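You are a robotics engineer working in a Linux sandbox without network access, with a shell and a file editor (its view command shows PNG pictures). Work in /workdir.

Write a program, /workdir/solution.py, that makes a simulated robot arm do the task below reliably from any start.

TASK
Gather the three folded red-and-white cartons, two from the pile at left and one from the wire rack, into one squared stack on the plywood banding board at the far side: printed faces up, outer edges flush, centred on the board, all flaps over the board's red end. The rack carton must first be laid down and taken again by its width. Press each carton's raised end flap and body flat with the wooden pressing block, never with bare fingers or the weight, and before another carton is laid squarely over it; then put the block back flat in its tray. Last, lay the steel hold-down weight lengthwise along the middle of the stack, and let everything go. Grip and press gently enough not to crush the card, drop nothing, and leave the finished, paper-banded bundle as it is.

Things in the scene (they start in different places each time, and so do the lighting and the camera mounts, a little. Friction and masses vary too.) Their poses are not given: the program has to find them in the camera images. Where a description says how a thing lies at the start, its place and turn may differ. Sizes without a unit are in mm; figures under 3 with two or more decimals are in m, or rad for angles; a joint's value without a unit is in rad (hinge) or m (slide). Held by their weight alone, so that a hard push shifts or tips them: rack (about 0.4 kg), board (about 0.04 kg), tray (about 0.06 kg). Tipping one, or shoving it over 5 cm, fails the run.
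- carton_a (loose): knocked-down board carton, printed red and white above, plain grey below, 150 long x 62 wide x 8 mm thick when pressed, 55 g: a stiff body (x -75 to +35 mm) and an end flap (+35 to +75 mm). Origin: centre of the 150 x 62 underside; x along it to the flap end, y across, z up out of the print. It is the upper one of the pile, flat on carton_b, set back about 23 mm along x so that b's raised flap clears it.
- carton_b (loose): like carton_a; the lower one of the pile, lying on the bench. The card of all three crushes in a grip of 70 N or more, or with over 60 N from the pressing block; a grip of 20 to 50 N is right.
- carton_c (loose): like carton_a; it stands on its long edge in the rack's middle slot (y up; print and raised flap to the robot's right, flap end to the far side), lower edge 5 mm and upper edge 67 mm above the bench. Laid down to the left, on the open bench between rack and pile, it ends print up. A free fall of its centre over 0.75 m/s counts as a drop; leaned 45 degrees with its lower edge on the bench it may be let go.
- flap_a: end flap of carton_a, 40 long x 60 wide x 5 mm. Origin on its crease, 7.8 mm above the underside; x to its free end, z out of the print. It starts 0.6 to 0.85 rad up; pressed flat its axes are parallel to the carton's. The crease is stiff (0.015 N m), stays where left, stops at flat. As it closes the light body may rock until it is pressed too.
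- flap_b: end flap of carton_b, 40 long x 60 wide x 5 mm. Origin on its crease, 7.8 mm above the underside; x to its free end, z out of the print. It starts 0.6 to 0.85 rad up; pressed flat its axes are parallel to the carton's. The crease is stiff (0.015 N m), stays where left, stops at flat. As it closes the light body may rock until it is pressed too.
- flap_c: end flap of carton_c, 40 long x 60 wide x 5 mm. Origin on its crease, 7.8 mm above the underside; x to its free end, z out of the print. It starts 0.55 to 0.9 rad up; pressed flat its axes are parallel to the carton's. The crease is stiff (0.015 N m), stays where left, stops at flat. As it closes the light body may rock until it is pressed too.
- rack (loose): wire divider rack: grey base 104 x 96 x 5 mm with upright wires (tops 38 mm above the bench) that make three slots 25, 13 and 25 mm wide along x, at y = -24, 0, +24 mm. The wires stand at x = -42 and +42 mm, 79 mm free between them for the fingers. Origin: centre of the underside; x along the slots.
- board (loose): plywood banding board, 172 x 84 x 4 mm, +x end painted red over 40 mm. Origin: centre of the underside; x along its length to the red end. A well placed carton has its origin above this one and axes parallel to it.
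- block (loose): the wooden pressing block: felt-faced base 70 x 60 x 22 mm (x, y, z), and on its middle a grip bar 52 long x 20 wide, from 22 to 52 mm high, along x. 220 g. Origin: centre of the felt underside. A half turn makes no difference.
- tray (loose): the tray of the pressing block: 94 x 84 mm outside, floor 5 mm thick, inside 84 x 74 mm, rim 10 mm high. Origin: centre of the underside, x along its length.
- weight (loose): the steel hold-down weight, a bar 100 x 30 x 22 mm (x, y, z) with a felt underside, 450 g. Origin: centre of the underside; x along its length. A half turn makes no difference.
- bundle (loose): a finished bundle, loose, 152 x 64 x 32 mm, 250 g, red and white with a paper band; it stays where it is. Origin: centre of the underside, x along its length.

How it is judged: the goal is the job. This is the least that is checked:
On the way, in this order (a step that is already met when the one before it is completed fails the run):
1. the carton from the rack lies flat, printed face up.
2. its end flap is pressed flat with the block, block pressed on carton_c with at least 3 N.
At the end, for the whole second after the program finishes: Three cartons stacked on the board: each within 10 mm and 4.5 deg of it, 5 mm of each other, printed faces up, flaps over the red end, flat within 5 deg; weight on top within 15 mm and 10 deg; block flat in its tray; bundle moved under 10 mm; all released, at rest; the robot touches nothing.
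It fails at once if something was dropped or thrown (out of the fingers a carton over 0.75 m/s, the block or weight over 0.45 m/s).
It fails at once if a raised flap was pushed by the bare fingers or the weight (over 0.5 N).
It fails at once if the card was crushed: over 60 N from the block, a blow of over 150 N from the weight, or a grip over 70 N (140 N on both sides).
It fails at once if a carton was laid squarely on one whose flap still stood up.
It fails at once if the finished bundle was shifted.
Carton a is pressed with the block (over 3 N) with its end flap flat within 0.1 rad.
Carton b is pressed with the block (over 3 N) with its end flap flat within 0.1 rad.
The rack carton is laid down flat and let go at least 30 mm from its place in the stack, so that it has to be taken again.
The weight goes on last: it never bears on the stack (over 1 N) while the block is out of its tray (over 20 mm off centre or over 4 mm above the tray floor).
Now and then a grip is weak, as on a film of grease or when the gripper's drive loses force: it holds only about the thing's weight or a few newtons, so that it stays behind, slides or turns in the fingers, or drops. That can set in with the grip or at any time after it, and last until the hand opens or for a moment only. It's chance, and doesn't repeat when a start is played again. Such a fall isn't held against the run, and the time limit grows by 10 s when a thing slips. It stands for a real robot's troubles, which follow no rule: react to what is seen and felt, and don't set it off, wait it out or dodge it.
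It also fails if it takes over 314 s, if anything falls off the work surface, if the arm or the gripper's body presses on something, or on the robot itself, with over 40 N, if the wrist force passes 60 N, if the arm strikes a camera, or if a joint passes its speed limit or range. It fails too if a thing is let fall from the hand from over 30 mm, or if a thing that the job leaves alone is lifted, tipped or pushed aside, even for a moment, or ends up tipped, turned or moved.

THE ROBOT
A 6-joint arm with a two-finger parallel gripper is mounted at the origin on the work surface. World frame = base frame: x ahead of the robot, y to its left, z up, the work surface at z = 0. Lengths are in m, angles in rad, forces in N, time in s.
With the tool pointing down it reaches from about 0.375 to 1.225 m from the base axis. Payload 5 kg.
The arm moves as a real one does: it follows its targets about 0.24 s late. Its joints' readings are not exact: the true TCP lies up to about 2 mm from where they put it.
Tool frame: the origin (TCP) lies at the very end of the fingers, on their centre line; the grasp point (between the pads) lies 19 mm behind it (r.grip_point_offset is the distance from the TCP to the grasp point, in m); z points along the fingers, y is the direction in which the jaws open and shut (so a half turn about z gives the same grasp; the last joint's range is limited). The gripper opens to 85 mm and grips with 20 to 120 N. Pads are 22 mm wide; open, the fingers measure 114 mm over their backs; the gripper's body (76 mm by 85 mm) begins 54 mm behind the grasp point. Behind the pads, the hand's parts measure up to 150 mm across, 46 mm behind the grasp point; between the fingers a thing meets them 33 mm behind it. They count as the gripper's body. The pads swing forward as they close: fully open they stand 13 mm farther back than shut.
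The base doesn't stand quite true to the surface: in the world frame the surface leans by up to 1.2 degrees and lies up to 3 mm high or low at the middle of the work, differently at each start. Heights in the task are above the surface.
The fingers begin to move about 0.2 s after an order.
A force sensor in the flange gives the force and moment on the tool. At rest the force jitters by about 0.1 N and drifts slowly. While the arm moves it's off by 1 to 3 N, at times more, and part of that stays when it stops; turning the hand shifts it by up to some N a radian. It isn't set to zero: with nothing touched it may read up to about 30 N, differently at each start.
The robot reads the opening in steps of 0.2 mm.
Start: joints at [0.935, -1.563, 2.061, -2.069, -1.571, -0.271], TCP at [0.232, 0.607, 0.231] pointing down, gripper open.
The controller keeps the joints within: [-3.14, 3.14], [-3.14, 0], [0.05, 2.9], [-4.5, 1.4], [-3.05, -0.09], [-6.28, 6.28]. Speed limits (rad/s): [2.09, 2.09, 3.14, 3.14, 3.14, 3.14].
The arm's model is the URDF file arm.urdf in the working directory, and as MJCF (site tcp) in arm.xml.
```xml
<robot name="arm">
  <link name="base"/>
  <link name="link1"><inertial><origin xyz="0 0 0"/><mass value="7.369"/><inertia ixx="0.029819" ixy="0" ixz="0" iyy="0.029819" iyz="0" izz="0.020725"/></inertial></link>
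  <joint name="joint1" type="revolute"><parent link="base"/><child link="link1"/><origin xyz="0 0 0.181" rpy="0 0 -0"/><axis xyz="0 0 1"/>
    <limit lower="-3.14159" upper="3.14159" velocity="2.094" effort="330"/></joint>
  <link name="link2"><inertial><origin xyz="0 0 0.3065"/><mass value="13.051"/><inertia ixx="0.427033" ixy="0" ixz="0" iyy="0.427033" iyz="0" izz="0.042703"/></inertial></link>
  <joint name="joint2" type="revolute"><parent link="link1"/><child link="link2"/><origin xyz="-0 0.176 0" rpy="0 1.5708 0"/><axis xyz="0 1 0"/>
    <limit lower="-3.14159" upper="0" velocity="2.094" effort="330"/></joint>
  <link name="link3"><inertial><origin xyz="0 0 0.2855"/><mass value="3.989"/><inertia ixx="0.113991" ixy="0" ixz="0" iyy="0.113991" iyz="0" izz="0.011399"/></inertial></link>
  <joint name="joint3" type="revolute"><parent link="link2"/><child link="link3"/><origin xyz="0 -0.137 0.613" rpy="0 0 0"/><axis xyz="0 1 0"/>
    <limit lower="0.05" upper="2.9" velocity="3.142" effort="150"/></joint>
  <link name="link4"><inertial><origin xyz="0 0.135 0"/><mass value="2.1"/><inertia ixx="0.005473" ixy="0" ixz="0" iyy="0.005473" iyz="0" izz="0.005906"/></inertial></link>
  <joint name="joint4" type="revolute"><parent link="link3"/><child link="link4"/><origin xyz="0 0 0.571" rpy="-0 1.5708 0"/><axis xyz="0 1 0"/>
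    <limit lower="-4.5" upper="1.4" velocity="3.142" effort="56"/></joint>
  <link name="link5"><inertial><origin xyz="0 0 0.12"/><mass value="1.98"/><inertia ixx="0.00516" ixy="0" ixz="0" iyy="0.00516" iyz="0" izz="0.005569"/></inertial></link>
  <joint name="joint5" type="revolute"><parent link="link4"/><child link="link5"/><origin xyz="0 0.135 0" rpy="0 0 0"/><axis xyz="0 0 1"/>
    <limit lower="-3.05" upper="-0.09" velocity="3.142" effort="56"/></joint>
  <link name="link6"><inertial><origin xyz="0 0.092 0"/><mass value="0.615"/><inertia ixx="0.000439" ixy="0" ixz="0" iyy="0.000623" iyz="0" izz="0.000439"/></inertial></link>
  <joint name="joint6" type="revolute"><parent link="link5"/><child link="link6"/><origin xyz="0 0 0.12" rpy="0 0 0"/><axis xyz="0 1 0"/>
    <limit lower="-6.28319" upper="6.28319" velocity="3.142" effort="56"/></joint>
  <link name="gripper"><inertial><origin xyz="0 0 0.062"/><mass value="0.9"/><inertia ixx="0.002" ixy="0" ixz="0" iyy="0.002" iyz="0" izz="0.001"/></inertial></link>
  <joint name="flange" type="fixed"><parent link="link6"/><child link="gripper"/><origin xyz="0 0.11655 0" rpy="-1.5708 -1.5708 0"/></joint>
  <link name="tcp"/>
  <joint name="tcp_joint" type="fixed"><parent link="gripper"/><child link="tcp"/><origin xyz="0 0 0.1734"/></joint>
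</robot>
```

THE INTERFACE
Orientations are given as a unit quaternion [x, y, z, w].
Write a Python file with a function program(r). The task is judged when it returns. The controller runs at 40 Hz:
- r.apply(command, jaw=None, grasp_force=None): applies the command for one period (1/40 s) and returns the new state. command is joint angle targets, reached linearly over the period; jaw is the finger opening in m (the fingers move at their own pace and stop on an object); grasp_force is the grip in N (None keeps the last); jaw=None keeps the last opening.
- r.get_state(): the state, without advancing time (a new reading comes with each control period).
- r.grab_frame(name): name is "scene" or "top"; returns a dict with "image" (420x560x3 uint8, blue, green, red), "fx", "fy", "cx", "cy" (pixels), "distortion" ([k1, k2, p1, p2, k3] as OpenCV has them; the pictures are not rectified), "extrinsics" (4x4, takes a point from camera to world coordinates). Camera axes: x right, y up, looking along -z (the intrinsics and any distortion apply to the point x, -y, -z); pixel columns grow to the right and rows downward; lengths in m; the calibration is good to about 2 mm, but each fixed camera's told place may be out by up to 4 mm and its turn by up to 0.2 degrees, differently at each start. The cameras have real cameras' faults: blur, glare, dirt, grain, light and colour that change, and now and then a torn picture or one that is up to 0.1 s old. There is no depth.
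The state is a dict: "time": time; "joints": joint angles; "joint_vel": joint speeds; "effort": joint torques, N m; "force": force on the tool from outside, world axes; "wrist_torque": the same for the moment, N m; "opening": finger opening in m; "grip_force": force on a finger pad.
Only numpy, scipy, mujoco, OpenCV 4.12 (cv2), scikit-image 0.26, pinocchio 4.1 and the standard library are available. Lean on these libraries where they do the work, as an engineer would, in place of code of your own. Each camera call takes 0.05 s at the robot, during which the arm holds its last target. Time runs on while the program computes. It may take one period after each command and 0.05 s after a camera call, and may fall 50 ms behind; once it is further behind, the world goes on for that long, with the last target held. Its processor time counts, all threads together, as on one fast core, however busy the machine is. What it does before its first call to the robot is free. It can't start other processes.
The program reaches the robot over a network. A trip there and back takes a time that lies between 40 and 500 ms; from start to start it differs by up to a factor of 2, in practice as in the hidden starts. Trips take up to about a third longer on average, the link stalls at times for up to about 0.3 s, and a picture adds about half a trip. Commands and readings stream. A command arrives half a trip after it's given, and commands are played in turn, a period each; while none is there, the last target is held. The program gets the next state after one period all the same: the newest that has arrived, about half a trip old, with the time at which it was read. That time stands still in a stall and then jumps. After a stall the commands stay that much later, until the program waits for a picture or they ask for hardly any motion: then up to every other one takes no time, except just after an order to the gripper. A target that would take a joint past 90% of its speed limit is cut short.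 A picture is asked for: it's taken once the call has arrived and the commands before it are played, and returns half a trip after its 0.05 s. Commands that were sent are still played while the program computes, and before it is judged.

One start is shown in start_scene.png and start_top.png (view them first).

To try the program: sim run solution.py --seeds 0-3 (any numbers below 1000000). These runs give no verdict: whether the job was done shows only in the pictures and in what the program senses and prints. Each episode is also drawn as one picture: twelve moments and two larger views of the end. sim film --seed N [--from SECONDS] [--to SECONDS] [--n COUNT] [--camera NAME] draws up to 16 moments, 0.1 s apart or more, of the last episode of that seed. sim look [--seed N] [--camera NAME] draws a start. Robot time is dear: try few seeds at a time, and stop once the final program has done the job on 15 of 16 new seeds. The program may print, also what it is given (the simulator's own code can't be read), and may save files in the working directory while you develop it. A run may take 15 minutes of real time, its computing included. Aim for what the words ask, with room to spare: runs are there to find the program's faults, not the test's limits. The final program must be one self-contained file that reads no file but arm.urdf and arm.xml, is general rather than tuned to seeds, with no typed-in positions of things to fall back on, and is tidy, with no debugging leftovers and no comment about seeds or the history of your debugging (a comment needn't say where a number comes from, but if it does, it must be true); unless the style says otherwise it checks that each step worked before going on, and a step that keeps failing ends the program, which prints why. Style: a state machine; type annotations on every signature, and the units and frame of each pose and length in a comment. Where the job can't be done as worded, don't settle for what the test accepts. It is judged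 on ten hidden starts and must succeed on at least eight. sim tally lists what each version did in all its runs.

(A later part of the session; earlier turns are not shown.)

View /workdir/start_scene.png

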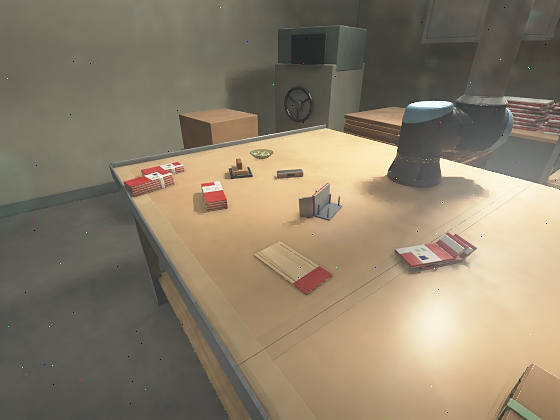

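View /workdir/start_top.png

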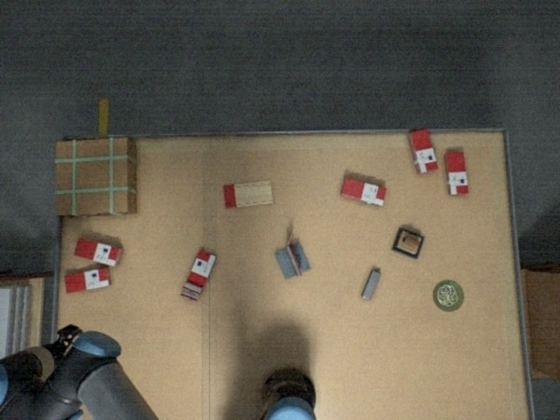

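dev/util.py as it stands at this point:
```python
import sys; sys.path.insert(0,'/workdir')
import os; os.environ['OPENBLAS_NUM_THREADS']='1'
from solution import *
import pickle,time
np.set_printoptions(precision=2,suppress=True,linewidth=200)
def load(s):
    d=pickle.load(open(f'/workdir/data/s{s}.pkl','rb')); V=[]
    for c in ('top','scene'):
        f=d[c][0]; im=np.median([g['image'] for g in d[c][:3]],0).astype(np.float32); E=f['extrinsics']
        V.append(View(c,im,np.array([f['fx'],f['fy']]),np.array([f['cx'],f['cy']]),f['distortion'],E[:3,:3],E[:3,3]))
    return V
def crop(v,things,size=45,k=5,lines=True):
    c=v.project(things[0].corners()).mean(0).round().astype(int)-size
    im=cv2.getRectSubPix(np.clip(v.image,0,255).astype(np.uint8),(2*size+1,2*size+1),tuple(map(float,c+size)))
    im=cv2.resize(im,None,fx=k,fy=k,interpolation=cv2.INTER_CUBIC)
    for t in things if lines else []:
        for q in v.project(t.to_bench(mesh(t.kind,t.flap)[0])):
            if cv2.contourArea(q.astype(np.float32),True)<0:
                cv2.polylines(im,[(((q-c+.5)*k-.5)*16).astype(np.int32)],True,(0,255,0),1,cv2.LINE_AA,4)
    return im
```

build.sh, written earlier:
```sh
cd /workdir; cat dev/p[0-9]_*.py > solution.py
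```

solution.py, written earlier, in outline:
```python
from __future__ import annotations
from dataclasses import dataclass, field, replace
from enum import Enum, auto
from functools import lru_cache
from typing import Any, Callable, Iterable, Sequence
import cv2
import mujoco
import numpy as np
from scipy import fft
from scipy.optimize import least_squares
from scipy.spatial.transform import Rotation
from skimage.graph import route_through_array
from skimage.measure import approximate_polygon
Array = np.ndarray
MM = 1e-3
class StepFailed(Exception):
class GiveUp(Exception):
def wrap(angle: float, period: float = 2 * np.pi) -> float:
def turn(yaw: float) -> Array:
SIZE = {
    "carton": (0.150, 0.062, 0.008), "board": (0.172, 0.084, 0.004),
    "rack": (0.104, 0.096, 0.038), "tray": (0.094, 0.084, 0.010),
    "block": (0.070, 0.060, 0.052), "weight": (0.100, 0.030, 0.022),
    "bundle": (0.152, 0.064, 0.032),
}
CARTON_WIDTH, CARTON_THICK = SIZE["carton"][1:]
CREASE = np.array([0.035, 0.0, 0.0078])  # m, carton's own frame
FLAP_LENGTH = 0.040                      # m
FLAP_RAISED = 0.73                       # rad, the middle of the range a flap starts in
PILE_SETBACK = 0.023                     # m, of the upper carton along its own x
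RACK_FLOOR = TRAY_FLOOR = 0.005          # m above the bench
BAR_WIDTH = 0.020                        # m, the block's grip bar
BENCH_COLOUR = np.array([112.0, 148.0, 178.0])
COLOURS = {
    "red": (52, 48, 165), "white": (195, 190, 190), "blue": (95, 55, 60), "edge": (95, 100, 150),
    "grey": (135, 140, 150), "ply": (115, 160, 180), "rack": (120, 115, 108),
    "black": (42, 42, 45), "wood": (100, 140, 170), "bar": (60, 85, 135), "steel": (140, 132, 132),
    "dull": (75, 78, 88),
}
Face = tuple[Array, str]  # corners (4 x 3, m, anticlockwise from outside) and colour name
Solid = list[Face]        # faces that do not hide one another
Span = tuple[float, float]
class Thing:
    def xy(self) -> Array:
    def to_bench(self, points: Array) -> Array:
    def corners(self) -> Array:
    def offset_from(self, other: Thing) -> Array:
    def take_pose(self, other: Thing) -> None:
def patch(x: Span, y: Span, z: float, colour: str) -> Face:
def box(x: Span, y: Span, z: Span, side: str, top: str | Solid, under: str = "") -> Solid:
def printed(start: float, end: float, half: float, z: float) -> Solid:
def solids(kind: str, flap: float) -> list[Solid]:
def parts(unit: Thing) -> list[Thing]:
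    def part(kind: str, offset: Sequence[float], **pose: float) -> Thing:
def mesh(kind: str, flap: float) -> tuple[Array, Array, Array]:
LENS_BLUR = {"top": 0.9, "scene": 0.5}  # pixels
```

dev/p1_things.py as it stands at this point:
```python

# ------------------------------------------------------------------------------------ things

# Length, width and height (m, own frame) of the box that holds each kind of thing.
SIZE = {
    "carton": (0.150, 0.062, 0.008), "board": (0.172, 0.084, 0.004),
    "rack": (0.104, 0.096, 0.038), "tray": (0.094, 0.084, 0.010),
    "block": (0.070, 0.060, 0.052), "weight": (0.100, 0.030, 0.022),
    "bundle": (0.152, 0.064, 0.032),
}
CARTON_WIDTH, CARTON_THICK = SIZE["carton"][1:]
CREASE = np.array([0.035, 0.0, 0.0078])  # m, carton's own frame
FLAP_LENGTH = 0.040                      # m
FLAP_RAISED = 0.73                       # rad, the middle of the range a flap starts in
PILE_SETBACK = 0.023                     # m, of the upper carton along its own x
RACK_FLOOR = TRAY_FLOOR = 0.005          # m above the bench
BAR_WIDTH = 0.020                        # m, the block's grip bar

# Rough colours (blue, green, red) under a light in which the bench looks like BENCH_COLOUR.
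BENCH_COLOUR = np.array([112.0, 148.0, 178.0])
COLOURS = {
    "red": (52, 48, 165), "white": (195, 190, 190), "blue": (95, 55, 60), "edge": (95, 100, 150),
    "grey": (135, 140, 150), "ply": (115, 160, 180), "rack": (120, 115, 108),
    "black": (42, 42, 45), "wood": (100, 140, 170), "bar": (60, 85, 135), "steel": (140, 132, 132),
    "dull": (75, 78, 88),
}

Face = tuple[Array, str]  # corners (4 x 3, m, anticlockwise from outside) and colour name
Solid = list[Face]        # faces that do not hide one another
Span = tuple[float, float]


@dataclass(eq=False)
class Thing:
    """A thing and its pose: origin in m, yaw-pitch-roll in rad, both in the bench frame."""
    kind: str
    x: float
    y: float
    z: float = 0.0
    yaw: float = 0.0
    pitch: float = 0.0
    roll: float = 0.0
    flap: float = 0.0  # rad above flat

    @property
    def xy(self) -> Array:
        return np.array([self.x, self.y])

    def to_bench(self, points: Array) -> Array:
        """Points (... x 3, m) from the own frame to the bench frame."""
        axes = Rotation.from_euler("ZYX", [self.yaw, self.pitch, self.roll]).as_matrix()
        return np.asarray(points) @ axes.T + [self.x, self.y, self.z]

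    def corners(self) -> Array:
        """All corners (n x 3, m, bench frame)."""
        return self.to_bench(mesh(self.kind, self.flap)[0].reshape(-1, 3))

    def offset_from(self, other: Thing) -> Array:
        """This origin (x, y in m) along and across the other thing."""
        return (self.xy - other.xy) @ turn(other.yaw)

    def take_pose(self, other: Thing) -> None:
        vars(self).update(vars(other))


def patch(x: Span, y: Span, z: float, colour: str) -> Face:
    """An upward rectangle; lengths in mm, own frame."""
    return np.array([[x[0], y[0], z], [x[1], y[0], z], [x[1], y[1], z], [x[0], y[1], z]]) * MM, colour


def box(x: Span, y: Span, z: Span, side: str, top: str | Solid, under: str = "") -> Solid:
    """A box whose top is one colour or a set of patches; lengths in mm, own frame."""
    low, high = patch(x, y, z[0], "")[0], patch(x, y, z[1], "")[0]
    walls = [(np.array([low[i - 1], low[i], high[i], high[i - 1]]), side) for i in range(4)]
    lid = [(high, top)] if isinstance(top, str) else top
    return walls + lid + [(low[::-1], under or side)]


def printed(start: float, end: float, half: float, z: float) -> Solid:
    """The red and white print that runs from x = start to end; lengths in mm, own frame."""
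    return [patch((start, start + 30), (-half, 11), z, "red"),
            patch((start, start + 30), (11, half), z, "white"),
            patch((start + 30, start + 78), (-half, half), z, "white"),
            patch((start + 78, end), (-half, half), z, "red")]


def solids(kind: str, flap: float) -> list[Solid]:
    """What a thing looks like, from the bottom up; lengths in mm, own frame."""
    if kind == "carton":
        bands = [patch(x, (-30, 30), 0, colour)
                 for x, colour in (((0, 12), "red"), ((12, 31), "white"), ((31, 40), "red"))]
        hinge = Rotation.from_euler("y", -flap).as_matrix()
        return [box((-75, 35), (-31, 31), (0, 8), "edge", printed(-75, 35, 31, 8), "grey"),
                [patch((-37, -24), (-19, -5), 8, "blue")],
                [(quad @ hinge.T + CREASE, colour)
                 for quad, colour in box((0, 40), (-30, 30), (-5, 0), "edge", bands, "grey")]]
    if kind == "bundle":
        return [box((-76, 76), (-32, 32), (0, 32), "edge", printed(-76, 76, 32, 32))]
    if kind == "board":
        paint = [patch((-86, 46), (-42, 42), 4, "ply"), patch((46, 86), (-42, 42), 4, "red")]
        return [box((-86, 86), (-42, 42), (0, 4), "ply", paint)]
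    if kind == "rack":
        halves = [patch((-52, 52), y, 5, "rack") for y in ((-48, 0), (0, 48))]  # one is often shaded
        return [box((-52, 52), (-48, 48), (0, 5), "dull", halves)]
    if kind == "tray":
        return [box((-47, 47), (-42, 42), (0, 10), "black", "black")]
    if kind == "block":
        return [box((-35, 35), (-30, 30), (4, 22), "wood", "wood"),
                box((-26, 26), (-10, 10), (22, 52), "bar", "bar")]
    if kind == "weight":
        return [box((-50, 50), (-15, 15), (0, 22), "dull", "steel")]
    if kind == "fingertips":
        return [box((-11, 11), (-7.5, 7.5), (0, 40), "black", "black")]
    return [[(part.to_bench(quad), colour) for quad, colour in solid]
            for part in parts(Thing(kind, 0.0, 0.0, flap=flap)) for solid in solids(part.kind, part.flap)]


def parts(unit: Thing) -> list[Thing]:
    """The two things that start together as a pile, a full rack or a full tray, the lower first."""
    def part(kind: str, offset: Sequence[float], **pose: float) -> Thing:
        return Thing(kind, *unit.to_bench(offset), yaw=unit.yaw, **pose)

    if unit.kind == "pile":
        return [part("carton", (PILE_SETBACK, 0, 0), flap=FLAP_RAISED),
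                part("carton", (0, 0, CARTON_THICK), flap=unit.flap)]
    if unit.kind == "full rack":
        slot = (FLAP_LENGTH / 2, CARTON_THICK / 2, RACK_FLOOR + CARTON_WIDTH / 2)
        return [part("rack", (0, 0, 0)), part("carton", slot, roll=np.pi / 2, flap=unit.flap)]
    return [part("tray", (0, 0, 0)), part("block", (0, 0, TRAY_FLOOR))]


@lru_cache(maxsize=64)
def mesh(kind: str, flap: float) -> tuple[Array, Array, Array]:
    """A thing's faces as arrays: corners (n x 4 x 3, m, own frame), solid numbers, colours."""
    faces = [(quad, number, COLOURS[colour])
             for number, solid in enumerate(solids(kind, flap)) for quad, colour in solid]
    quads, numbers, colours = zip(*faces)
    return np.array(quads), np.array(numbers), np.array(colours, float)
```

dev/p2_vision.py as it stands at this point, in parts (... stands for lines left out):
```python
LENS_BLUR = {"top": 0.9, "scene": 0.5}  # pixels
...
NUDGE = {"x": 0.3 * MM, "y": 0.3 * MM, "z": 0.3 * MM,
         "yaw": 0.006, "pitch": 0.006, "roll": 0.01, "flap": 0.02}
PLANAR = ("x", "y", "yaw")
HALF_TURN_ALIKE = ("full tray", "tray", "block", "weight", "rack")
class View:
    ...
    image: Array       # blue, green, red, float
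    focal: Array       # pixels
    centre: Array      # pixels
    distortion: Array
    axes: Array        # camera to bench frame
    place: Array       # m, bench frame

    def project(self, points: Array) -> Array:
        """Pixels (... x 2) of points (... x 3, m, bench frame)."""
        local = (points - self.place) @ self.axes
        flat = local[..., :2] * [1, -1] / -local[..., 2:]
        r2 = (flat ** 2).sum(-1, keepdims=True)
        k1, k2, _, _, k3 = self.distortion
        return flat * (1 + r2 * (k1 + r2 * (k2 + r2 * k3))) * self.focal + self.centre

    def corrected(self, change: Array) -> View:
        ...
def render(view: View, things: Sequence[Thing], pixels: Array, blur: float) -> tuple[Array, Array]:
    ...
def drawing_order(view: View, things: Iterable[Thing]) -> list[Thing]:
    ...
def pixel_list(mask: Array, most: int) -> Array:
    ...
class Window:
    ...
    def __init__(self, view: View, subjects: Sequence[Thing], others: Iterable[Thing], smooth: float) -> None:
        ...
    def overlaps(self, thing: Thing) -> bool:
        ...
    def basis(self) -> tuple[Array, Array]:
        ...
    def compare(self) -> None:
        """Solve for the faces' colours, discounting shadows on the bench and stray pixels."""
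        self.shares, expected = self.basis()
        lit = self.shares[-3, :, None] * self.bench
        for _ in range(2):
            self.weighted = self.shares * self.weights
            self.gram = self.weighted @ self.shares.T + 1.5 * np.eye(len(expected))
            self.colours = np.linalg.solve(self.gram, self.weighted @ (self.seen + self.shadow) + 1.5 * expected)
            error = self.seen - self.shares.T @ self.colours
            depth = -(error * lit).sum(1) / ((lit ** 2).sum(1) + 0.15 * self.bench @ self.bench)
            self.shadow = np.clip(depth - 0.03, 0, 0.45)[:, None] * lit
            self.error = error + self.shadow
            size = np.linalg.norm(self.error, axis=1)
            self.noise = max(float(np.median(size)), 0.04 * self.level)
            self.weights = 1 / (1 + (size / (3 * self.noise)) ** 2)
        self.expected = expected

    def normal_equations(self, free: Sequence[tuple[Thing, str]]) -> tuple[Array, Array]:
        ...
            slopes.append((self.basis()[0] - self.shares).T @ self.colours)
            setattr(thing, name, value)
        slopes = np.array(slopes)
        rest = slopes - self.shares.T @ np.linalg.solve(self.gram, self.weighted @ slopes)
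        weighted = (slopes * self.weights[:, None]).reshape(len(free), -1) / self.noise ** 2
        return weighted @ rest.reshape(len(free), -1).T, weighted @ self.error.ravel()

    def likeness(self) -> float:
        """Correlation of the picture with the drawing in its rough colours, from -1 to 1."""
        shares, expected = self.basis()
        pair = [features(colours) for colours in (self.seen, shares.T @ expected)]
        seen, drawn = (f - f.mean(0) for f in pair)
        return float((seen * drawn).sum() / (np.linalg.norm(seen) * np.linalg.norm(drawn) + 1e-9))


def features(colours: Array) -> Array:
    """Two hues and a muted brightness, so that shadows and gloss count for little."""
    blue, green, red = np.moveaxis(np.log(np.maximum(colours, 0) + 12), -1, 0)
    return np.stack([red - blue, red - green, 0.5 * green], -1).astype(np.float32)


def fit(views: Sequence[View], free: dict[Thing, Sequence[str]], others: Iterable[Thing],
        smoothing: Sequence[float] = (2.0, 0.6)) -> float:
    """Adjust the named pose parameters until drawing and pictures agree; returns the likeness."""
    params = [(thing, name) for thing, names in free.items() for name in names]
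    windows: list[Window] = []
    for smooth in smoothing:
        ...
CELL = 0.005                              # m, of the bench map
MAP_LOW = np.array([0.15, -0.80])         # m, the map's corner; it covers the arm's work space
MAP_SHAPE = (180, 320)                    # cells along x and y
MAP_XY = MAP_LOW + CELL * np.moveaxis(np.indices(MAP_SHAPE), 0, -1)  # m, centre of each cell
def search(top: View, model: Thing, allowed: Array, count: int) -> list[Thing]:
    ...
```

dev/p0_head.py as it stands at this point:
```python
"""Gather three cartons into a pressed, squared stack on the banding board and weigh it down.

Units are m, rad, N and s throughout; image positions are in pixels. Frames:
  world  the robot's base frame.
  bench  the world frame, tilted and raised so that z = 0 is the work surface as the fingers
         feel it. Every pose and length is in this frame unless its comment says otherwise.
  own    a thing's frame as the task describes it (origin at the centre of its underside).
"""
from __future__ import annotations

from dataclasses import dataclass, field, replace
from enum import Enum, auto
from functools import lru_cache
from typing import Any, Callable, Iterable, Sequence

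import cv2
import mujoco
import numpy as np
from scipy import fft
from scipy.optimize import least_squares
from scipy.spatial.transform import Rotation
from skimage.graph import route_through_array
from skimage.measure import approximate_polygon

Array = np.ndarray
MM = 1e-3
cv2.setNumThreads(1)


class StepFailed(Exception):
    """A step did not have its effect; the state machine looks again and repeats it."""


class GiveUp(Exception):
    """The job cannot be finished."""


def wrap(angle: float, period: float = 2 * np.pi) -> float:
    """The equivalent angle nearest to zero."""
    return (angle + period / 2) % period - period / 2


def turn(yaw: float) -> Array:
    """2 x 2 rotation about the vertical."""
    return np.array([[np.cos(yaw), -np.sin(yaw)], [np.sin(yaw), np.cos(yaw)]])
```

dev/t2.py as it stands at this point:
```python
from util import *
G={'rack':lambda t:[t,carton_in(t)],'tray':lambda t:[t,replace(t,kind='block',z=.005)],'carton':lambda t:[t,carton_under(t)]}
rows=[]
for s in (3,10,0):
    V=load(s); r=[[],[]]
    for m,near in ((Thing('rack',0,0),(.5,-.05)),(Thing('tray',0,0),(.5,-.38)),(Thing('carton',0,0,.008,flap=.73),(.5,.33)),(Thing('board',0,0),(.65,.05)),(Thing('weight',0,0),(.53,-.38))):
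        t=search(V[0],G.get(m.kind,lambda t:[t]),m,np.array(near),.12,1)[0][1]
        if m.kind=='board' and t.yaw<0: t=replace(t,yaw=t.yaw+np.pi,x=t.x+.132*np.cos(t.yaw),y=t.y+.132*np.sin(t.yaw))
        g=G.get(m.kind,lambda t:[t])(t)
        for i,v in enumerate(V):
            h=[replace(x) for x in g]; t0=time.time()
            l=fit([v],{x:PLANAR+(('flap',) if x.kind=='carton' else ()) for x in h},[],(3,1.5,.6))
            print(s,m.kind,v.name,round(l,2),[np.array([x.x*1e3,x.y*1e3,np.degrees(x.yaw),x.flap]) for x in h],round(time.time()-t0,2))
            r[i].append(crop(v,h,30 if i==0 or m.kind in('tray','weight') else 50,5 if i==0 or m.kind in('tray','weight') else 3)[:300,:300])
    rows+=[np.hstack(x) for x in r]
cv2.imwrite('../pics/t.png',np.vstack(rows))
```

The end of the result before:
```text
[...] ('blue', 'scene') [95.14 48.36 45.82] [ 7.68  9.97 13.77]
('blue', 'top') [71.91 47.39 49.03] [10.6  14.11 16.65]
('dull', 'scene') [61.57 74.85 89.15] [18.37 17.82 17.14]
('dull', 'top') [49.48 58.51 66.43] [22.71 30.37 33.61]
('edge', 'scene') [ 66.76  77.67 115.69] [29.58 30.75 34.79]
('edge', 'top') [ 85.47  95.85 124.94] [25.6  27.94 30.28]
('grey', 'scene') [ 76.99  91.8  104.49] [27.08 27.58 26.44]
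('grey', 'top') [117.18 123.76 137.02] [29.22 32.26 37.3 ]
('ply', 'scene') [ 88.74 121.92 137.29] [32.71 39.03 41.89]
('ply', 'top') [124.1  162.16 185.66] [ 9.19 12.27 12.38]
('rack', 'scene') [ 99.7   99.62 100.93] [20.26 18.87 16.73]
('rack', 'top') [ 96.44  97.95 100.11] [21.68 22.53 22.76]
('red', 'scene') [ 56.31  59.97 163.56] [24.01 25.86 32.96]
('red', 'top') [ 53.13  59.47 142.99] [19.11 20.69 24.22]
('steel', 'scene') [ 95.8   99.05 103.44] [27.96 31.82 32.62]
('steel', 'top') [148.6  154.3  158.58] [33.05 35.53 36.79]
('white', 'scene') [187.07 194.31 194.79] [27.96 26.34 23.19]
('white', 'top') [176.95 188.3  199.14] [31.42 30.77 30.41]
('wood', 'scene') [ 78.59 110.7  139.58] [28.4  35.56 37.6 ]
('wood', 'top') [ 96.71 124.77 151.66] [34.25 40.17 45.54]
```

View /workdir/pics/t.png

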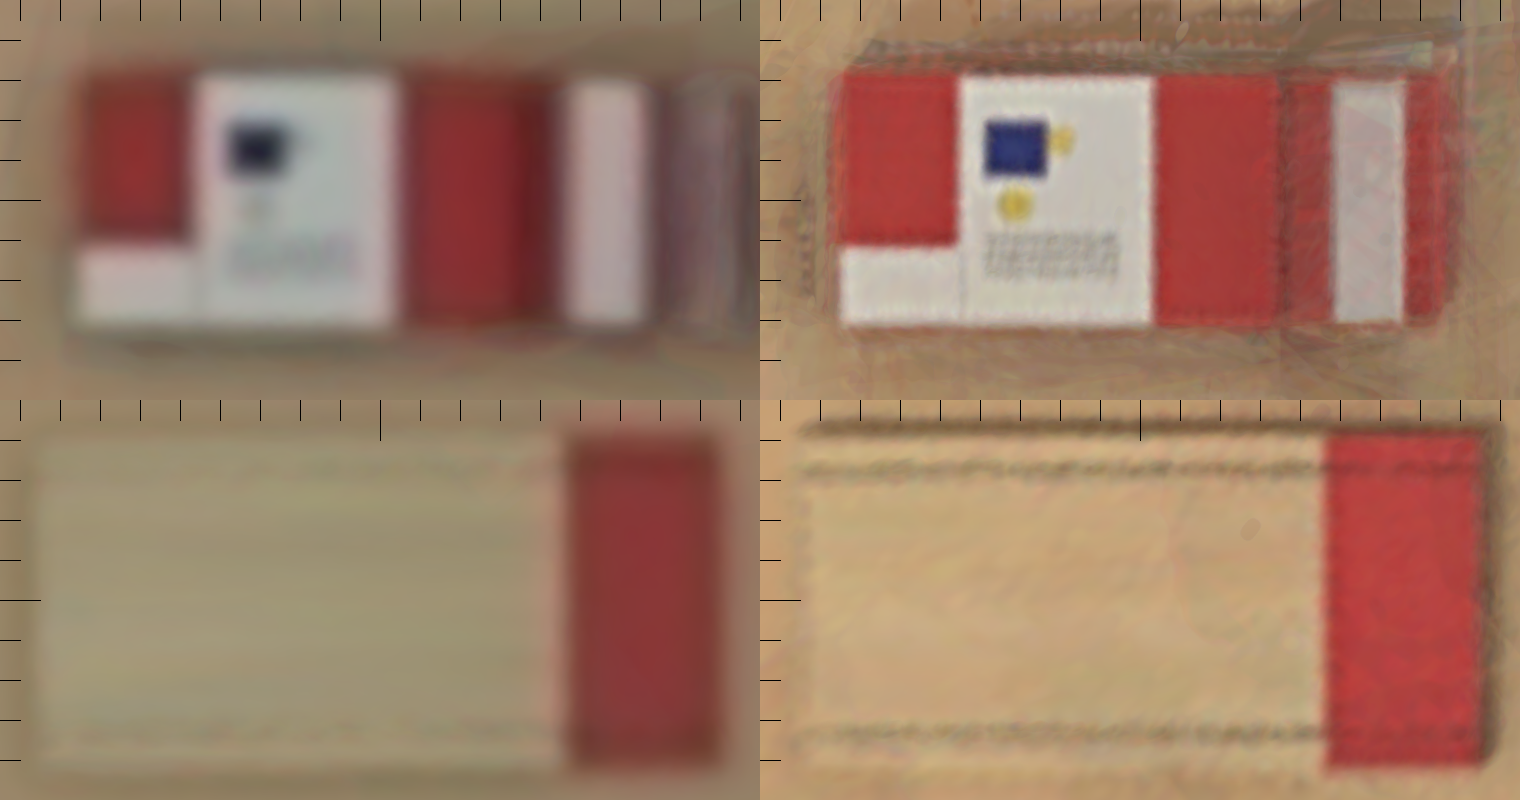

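```bash
cd /workdir/dev; python - <<'E'
s=open('p1_things.py').read()
s=s.replace('''    return [patch((start, start + 30), (-half, 11), z, "red"),
            patch((start, start + 30), (11, half), z, "white"),
            patch((start + 30, start + 78), (-half, half), z, "white"),
            patch((start + 78, end), (-half, half), z, "red")]''','''    return [patch((start, start + 29.7), (-half, 11.3), z, "red"),
            patch((start, start + 29.7), (11.3, half), z, "white"),
            patch((start + 29.7, start + 78.3), (-half, half), z, "white"),
            patch((start + 78.3, end), (-half, half), z, "red")]''')
s=s.replace('((0, 12), "red"), ((12, 31), "white")','((0, 13), "red"), ((13, 31), "white")').replace('patch((-37, -24), (-19, -5), 8','patch((-38.7, -23.3), (-19.7, -5.7), 8')
s=s.replace('''return [box((-86, 86), (-42, 42), (0, 4), "ply", paint)]''','''lines = [patch((-80, 80), (y - 0.5, y + 0.5), 4, "bar") for y in (-33, 33)]
        return [box((-86, 86), (-42, 42), (0, 4), "wood", paint), lines]''')
i=s.index('COLOURS = {'); j=s.index('Face =')
s=s[:i]+'''COLOURS = {
    "red": (54, 58, 155), "white": (182, 190, 195), "blue": (85, 48, 48), "edge": (75, 85, 120),
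    "grey": (95, 105, 118), "ply": (122, 161, 184), "rack": (98, 99, 100), "black": (44, 48, 52),
    "wood": (88, 118, 146), "bar": (60, 87, 123), "steel": (125, 129, 133), "dull": (57, 68, 80),
}

'''+s[j:]
open('p1_things.py','w').write(s)

s=open('p2_vision.py').read()
s=s.replace('''    def likeness(self) -> float:
        """Correlation of the picture with the drawing in its rough colours, from -1 to 1."""
        shares, expected = self.basis()
        pair = [features(colours) for colours in (self.seen, shares.T @ expected)]
        seen, drawn = (f - f.mean(0) for f in pair)
        return float((seen * drawn).sum() / (np.linalg.norm(seen) * np.linalg.norm(drawn) + 1e-9))
''','''    def likeness(self) -> float:
        """Correlation (-1 to 1) of the picture with the drawing: expected hues, seen brightness."""
        self.compare()
        brightness = np.clip(self.colours[:-3].sum(1) / self.expected[:-3].sum(1), 0.6, 1.6)
        drawing = self.shares[:-3].T @ (self.expected[:-3] * brightness[:, None]) + self.shares[-3:].T @ self.colours[-3:]
        seen, drawn = (f - f.mean(0) for f in (features(self.seen + self.shadow), features(drawing)))
        return float((seen * drawn).sum() / (np.linalg.norm(seen) * np.linalg.norm(drawn) + 1e-9))

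    def misfit(self, leave_out: Thing) -> float:
        """How badly the drawing explains the pixels when one of the things is left out of it."""
        trial = copy(self)
        trial.things = [thing for thing in self.things if thing is not leave_out]
        trial.compare()
        return float(np.log1p((trial.error ** 2).sum(1) / (0.06 * self.level) ** 2).mean())
''')
s=s.replace("        self.shares, expected = self.basis()\n","        self.shares, self.expected = self.basis()\n").replace("        self.expected = expected\n","").replace("np.eye(len(expected))","np.eye(len(self.expected))").replace("1.5 * expected)","1.5 * self.expected)")
s=s.replace('''    def project(self''','''    def point_at(self, pixel: Array, near: Array) -> Array:
        """The point (m, bench frame) seen at a pixel, level with a point that is seen near it."""
        point = np.array(near, float)
        for _ in range(3):
            here, along_x, along_y = self.project(point + MM * np.eye(3, k=-1))
            point[:2] += MM * np.linalg.solve(np.array([along_x - here, along_y - here]).T, pixel - here)
        return point

    def project(self''')
s=s.replace('''

CELL = ''','''

def slide(view: View, thing: Thing, reach: int) -> None:
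    """Move a thing to where, within `reach` pixels, the picture looks most like its drawing."""
    corners = view.project(thing.corners())
    low = np.maximum(corners.min(0).astype(int) - 3, reach)
    high = np.minimum(corners.max(0).astype(int) + 5, np.array(view.image.shape[1::-1]) - reach)
    width, height = high - low
    if min(width, height) < 8:
        return
    pixels = pixel_list(np.ones((height, width)), width * height) + np.float32([*low, 0])[:, None]
    shares, colours = render(view, [thing], pixels, 1.0)
    drawn = (shares.T @ colours + np.outer(1 - shares.sum(0), BENCH_COLOUR)).reshape(height, width, 3)
    outline = cv2.dilate((shares.sum(0) > 0.5).reshape(height, width).astype(np.uint8), np.ones((7, 7)))
    around = view.image[low[1] - reach:high[1] + reach, low[0] - reach:high[0] + reach]
    score = cv2.matchTemplate(features(cv2.GaussianBlur(around, (0, 0), 0.8)), features(drawn),
                              cv2.TM_CCOEFF_NORMED, mask=outline)
    shift = np.array(cv2.minMaxLoc(np.nan_to_num(score, posinf=0.0))[3]) - reach
    middle = thing.corners().mean(0)
    thing.x, thing.y = thing.xy + (view.point_at(view.project(middle) + shift, middle) - middle)[:2]


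def better_of(views: Sequence[View], first: Thing, second: Thing, others: Iterable[Thing]) -> Thing:
    """Which of two rival poses explains the pictures better."""
    windows = [w for w in (Window(view, [first, second], others, 0.6) for view in views) if w.usable]
    return first if sum(w.misfit(second) - w.misfit(first) for w in windows) < 0 else second


CELL = ''')
s+='''
def reversed_pose(thing: Thing) -> Thing:
    """The half-turned pose that a board (about its red end) or a full rack can be mistaken for."""
    pivot = thing.to_bench([0.066 if thing.kind == "board" else 0.0, 0, 0])[:2]
    x, y = 2 * pivot - thing.xy
    return replace(thing, x=x, y=y, yaw=wrap(thing.yaw + np.pi))


def survey(views: Sequence[View]) -> dict[str, list[Thing]]:
    """Find everything on the untouched bench: for each kind, its pose as each camera sees it.

    The cameras are not yet matched to each other, so they are fitted one at a time."""
    top, scene = views
    allowed = within_reach(MAP_XY) & (MAP_XY[..., 0] > 0.28)
    found: dict[str, list[Thing]] = {}
    for kind in ("pile", "full rack", "full tray", "bundle", "board", "weight"):
        known = [[pair[i] for pair in found.values()] for i in range(2)]
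        rivals = []
        for thing in search(top, Thing(kind, 0.0, 0.0, flap=FLAP_RAISED), allowed, 4):
            score = fit([top], {thing: PLANAR}, known[0])
            if kind in ("board", "full rack"):
                other = reversed_pose(thing)
                other_score = fit([top], {other: PLANAR}, known[0])
                if better_of([top], thing, other, known[0]) is other:
                    thing, score = other, other_score
            twin = replace(thing)
            slide(scene, twin, 14)
            score += fit([scene], {twin: PLANAR}, known[1], (1.2, 0.6))
            rivals.append((score, thing, twin))
        score, *found[kind] = max(rivals, key=lambda rival: rival[0], default=(0.0,))
        DBG(kind, rivals)
        if score < 1.0:
            raise StepFailed(f"the {kind} was not found")
        allowed &= distance_to(found[kind][0], MAP_XY) > 0.015
    return found

'''
open('p2_vision.py','w').write(s)
s=open('p1_things.py').read()
s+='''

def distance_to(thing: Thing, points: Array) -> Array:
    """Distance (m) of points (... x 2, m, bench frame) from the rectangle a thing covers."""
    outline = (thing.corners()[:, :2] - thing.xy) @ turn(thing.yaw)
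    local = (points - thing.xy) @ turn(thing.yaw)
    outside = np.maximum(np.maximum(outline.min(0) - local, local - outline.max(0)), 0)
    return np.linalg.norm(outside, axis=-1)


def within_reach(points: Array, margin: float = 0.0) -> Array:
    """Which points (... x 2, m) the hand reaches from above with `margin` (m) to spare."""
    radius = np.linalg.norm(points, axis=-1)
    return (radius > 0.375 + margin) & (radius < 1.0 - margin)

'''
open('p1_things.py','w').write(s)
s=open('p0_head.py').read().replace('from dataclasses','from copy import copy\nfrom dataclasses')+'def DBG(*a): pass\n'; open('p0_head.py','w').write(s)
E
sh build.sh; cd /workdir/dev
cat > t4.py <<'E'
from util import *
import solution
ims=[]
for s in range(24):
    V=load(s); t0=time.time(); o=[f'{s:2d}']
    def D(kind,R):
        R=sorted(R,key=lambda r:-r[0]); b=R[0]; n=[r for r in R if np.linalg.norm(r[1].xy-b[1].xy)>.02]
        o.append(f'| {kind[-5:]} {b[0]:.2f} ({n[0][0] if n else 0:.2f}) {np.degrees(b[1].yaw):4.0f} {np.degrees(b[1].yaw-b[2].yaw):4.1f} {np.linalg.norm(b[1].xy-b[2].xy)*1e3:2.0f}')
    solution.DBG=D
    try: F=survey(V)
    except StepFailed as e: print(e)
    print(*o,round(time.time()-t0,1))
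    ims.append(np.hstack([crop(V[i],[F[k][i]],22,3) for k in('full rack','weight','board') for i in (0,1)]))
cv2.imwrite('../pics/t.png',np.hstack([np.vstack(ims[:12]),np.vstack(ims[12:])]))
E
python t4.py
```

View /workdir/pics/t.png

```text
 0 | pile 1.86 (1.64)   74 -0.2  9 |  rack 1.89 (0.91)  -29 -2.0  7 |  tray 1.81 (1.02)   79  2.7  7 | undle 1.95 (1.67)  109  0.9 11 | board 1.98 (1.91)  106 -1.1  8 | eight 1.92 (0.97)   74  0.4 11 2.5
 1 | pile 1.84 (1.56) -171 -0.7 24 |  rack 1.11 (0.78)  178  0.5 21 |  tray 1.84 (1.04)  112 -0.5  6 | undle 1.96 (1.84)   99 -0.3 10 | board 1.93 (1.74)  101  6.7 57 | eight 1.92 (0.88)  101  0.4  8 2.3
 2 | pile 1.81 (1.43) -140  0.4 12 |  rack 1.22 (1.15)  -15 16.3 14 |  tray 1.65 (1.05)   99  0.6 29 | undle 1.95 (1.80)   90  0.2 17 | board 1.98 (1.94)  100 -0.6  6 | eight 1.48 (1.46)  154  1.9 65 1.6
 3 | pile 1.92 (1.46) -172  0.4  7 |  rack 1.86 (1.20)  -12  0.6 17 |  tray 1.70 (1.01)  102  1.2 15 | undle 1.95 (1.83)   89  0.8  9 | board 1.99 (1.94)   84  0.4  4 | eight 1.86 (1.31)   12 -0.8 20 1.6
 4 | pile 1.86 (1.44)   29  0.4  8 |  rack 1.23 (1.20)  153 -2.4 15 |  tray 1.63 (1.01)  111 -1.0  9 | undle 1.94 (1.84)   89  0.6  6 | board 1.97 (1.77)   77 -0.8  3 | eight 1.88 (1.32)  104  3.0 12 1.7
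 5 | pile 1.86 (1.58)  168 -0.0 11 |  rack 1.75 (0.99)  -25 -3.5  3 |  tray 1.71 (1.01)  108 -0.5 11 | undle 1.94 (1.84)   98 -0.3  9 | board 1.97 (1.93)   74 -1.6  4 | eight 1.77 (0.87)  167 -4.4 18 2.5
 6 | pile 1.76 (1.54)  -13 -0.6  8 |  rack 1.80 (1.17)  -10 -0.8  4 |  tray 1.64 (0.99)  107 -1.2  3 | undle 1.96 (1.85)  103  0.7  5 | board 1.97 (1.88)   90 -0.4  2 | eight 1.87 (1.31)  159 -1.3  4 2.6
 7 | pile 1.77 (1.46)  -74 -1.0 11 |  rack 1.83 (1.32)    7 -0.7  3 |  tray 1.74 (1.24)  109  0.9 13 | undle 1.96 (1.82)   90  0.1  3 | board 1.97 (1.81)   75  0.4  5 | eight 1.90 (1.11)   43 -1.0 19 2.6
 8 | pile 1.89 (1.58)  163 -0.5  3 |  rack 1.64 (1.10)  -15 -2.0 10 |  tray 1.50 (1.07)   85  3.7  5 | undle 1.81 (1.72)    4 -12.5 125 | board 1.76 (1.61)   82  0.2  3 | eight 1.86 (1.51)  141  1.4  5 2.0
 9 | pile 1.86 (1.41) -188  1.5  7 |  rack 1.81 (1.24)  -12 -6.9 10 |  tray 1.72 (1.03)   92  0.8  8 | undle 1.95 (1.84)   99  0.6  7 | board 1.98 (1.75)  106 -0.4  5 | eight 1.88 (1.30)   14 -2.3  5 2.0
10 | pile 1.85 (1.45)  103 -0.4  7 |  rack 1.82 (0.79)    8 -0.5  4 |  tray 1.74 (1.05)   94 -1.8  3 | undle 1.96 (1.85)   86  0.6  7 | board 1.98 (1.90)  106 -0.8  1 | eight 1.93 (-0.22)   77 -0.2 10 2.4
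11 | pile 1.81 (1.32)   60 -0.1 12 |  rack 1.69 (0.98)  -39  0.1 13 |  tray 1.65 (0.89)  104 -0.3 11 | undle 1.93 (1.84)   72  0.9  4 | board 1.97 (1.91)   90  0.8  6 | eight 1.82 (1.30)   70 -0.5 17 2.3
12 | pile 1.88 (1.40) -102  0.2 10 |  rack 1.84 (1.14)   -4 -1.2  7 |  tray 1.58 (1.03)  106  2.5  4 | undle 1.87 (1.72)   99  1.1  9 | board 1.98 (1.73)  103  0.4  1 | eight 1.92 (-0.34)   58 -1.6  8 2.8
13 | pile 1.85 (1.48)   93 -0.1 10 |  rack 1.76 (0.87)  -11 -2.0  6 |  tray 1.78 (1.00)   95  0.3  6 | undle 1.97 (1.84)   82  0.3  4 | board 1.97 (1.96)   93  1.2  8 | eight 1.93 (1.32)   84 -0.6  3 2.3
14 | pile 1.86 (1.48)   89  0.6  7 |  rack 1.78 (0.89)    4 -0.5 13 |  tray 1.67 (1.24)  107  0.7  7 | undle 1.78 (1.77)    2 -11.4 121 | board 1.98 (1.55)   87 -0.0  4 | eight 1.85 (1.47)  102  2.0  4 2.0
15 | pile 1.86 (1.52)  -79 -2.3  4 |  rack 1.84 (0.87)    7 -1.2 10 |  tray 1.69 (1.10)   94  2.6 22 | undle 1.51 (-0.02)    3 -6.4 59 | board 1.97 (-0.21)  106 -0.5  2 | eight 1.88 (-0.29)    2  0.6 23 2.5
16 | pile 1.81 (1.38)  122 -0.7  9 |  rack 1.72 (0.91)  -14 -1.0 13 |  tray 1.56 (1.02)   86  2.6  9 | undle 1.69 (1.63)   76  0.4  9 | board 1.97 (1.78)   87  0.3 10 | eight 1.78 (1.17)  101  1.4 13 2.2
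17 | pile 1.86 (1.49)  -33 -0.8  8 |  rack 1.75 (1.13)    5 -8.3 15 |  tray 1.74 (1.23)   76  0.6 14 | undle 1.96 (1.84)   89  0.1 11 | board 1.98 (1.92)   89 -0.0  8 | eight 1.89 (0.87)   52  0.1 26 3.1
18 | pile 1.81 (1.53) -106 -0.2  3 |  rack 1.80 (1.22)   -3 -1.7  7 |  tray 1.61 (0.99)   92  0.2 16 | undle 1.95 (1.83)  103  1.8  1 | board 1.95 (1.89) -107  2.2  3 | eight 1.87 (1.21)   -7  0.3 15 2.3
the weight was not found
19 | pile 1.90 (1.18)  -38  0.0  9 |  rack 1.81 (0.81)   -2 -1.5  3 |  tray 1.59 (1.08)  111  0.8  5 | undle 1.70 (1.48)   70 -0.1  3 | board 1.96 (-0.16)   89 -0.6  3 | eight -0.32 (-0.34)   90  0.0  0 2.7
20 | pile 1.86 (1.45)    2  0.3  6 |  rack 1.46 (1.12)    2 -3.6 10 |  tray 1.50 (0.89)   81  1.5  8 | undle 1.82 (1.81)    3 -9.1 101 | board 1.58 (1.48) -149  6.9 39 | eight 1.77 (1.50)   46 -1.0  2 3.0
21 | pile 1.72 (1.50)   34 -0.3 17 |  rack 1.79 (1.31)  -13 -3.0 14 |  tray 1.65 (0.99)   95  0.5 23 | undle 1.96 (1.85)   88  0.8 15 | board 1.93 (1.90)   88 -1.4 63 | eight 1.24 (1.19)  124 11.6 70 3.0
22 | pile 1.91 (1.40)  -71 -0.6  6 |  rack 1.86 (1.12)   -7 -1.9 10 |  tray 1.30 (1.04)   91  0.2  6 | undle 1.95 (1.82)   92  0.9 11 | board 1.98 (1.93)   90 -1.1  8 | eight 1.88 (1.15)   98 -0.1  9 2.5
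23 | pile 1.74 (1.47) -180  0.1  6 |  rack 1.79 (1.12)  -31 -1.4  2 |  tray 1.55 (1.00)   78  1.8  6 | undle 1.80 (1.78)    2 -11.1 107 | board 1.99 (1.45)  103  0.8  6 | eight 1.78 (1.52)  122  2.3 10 2.0
```

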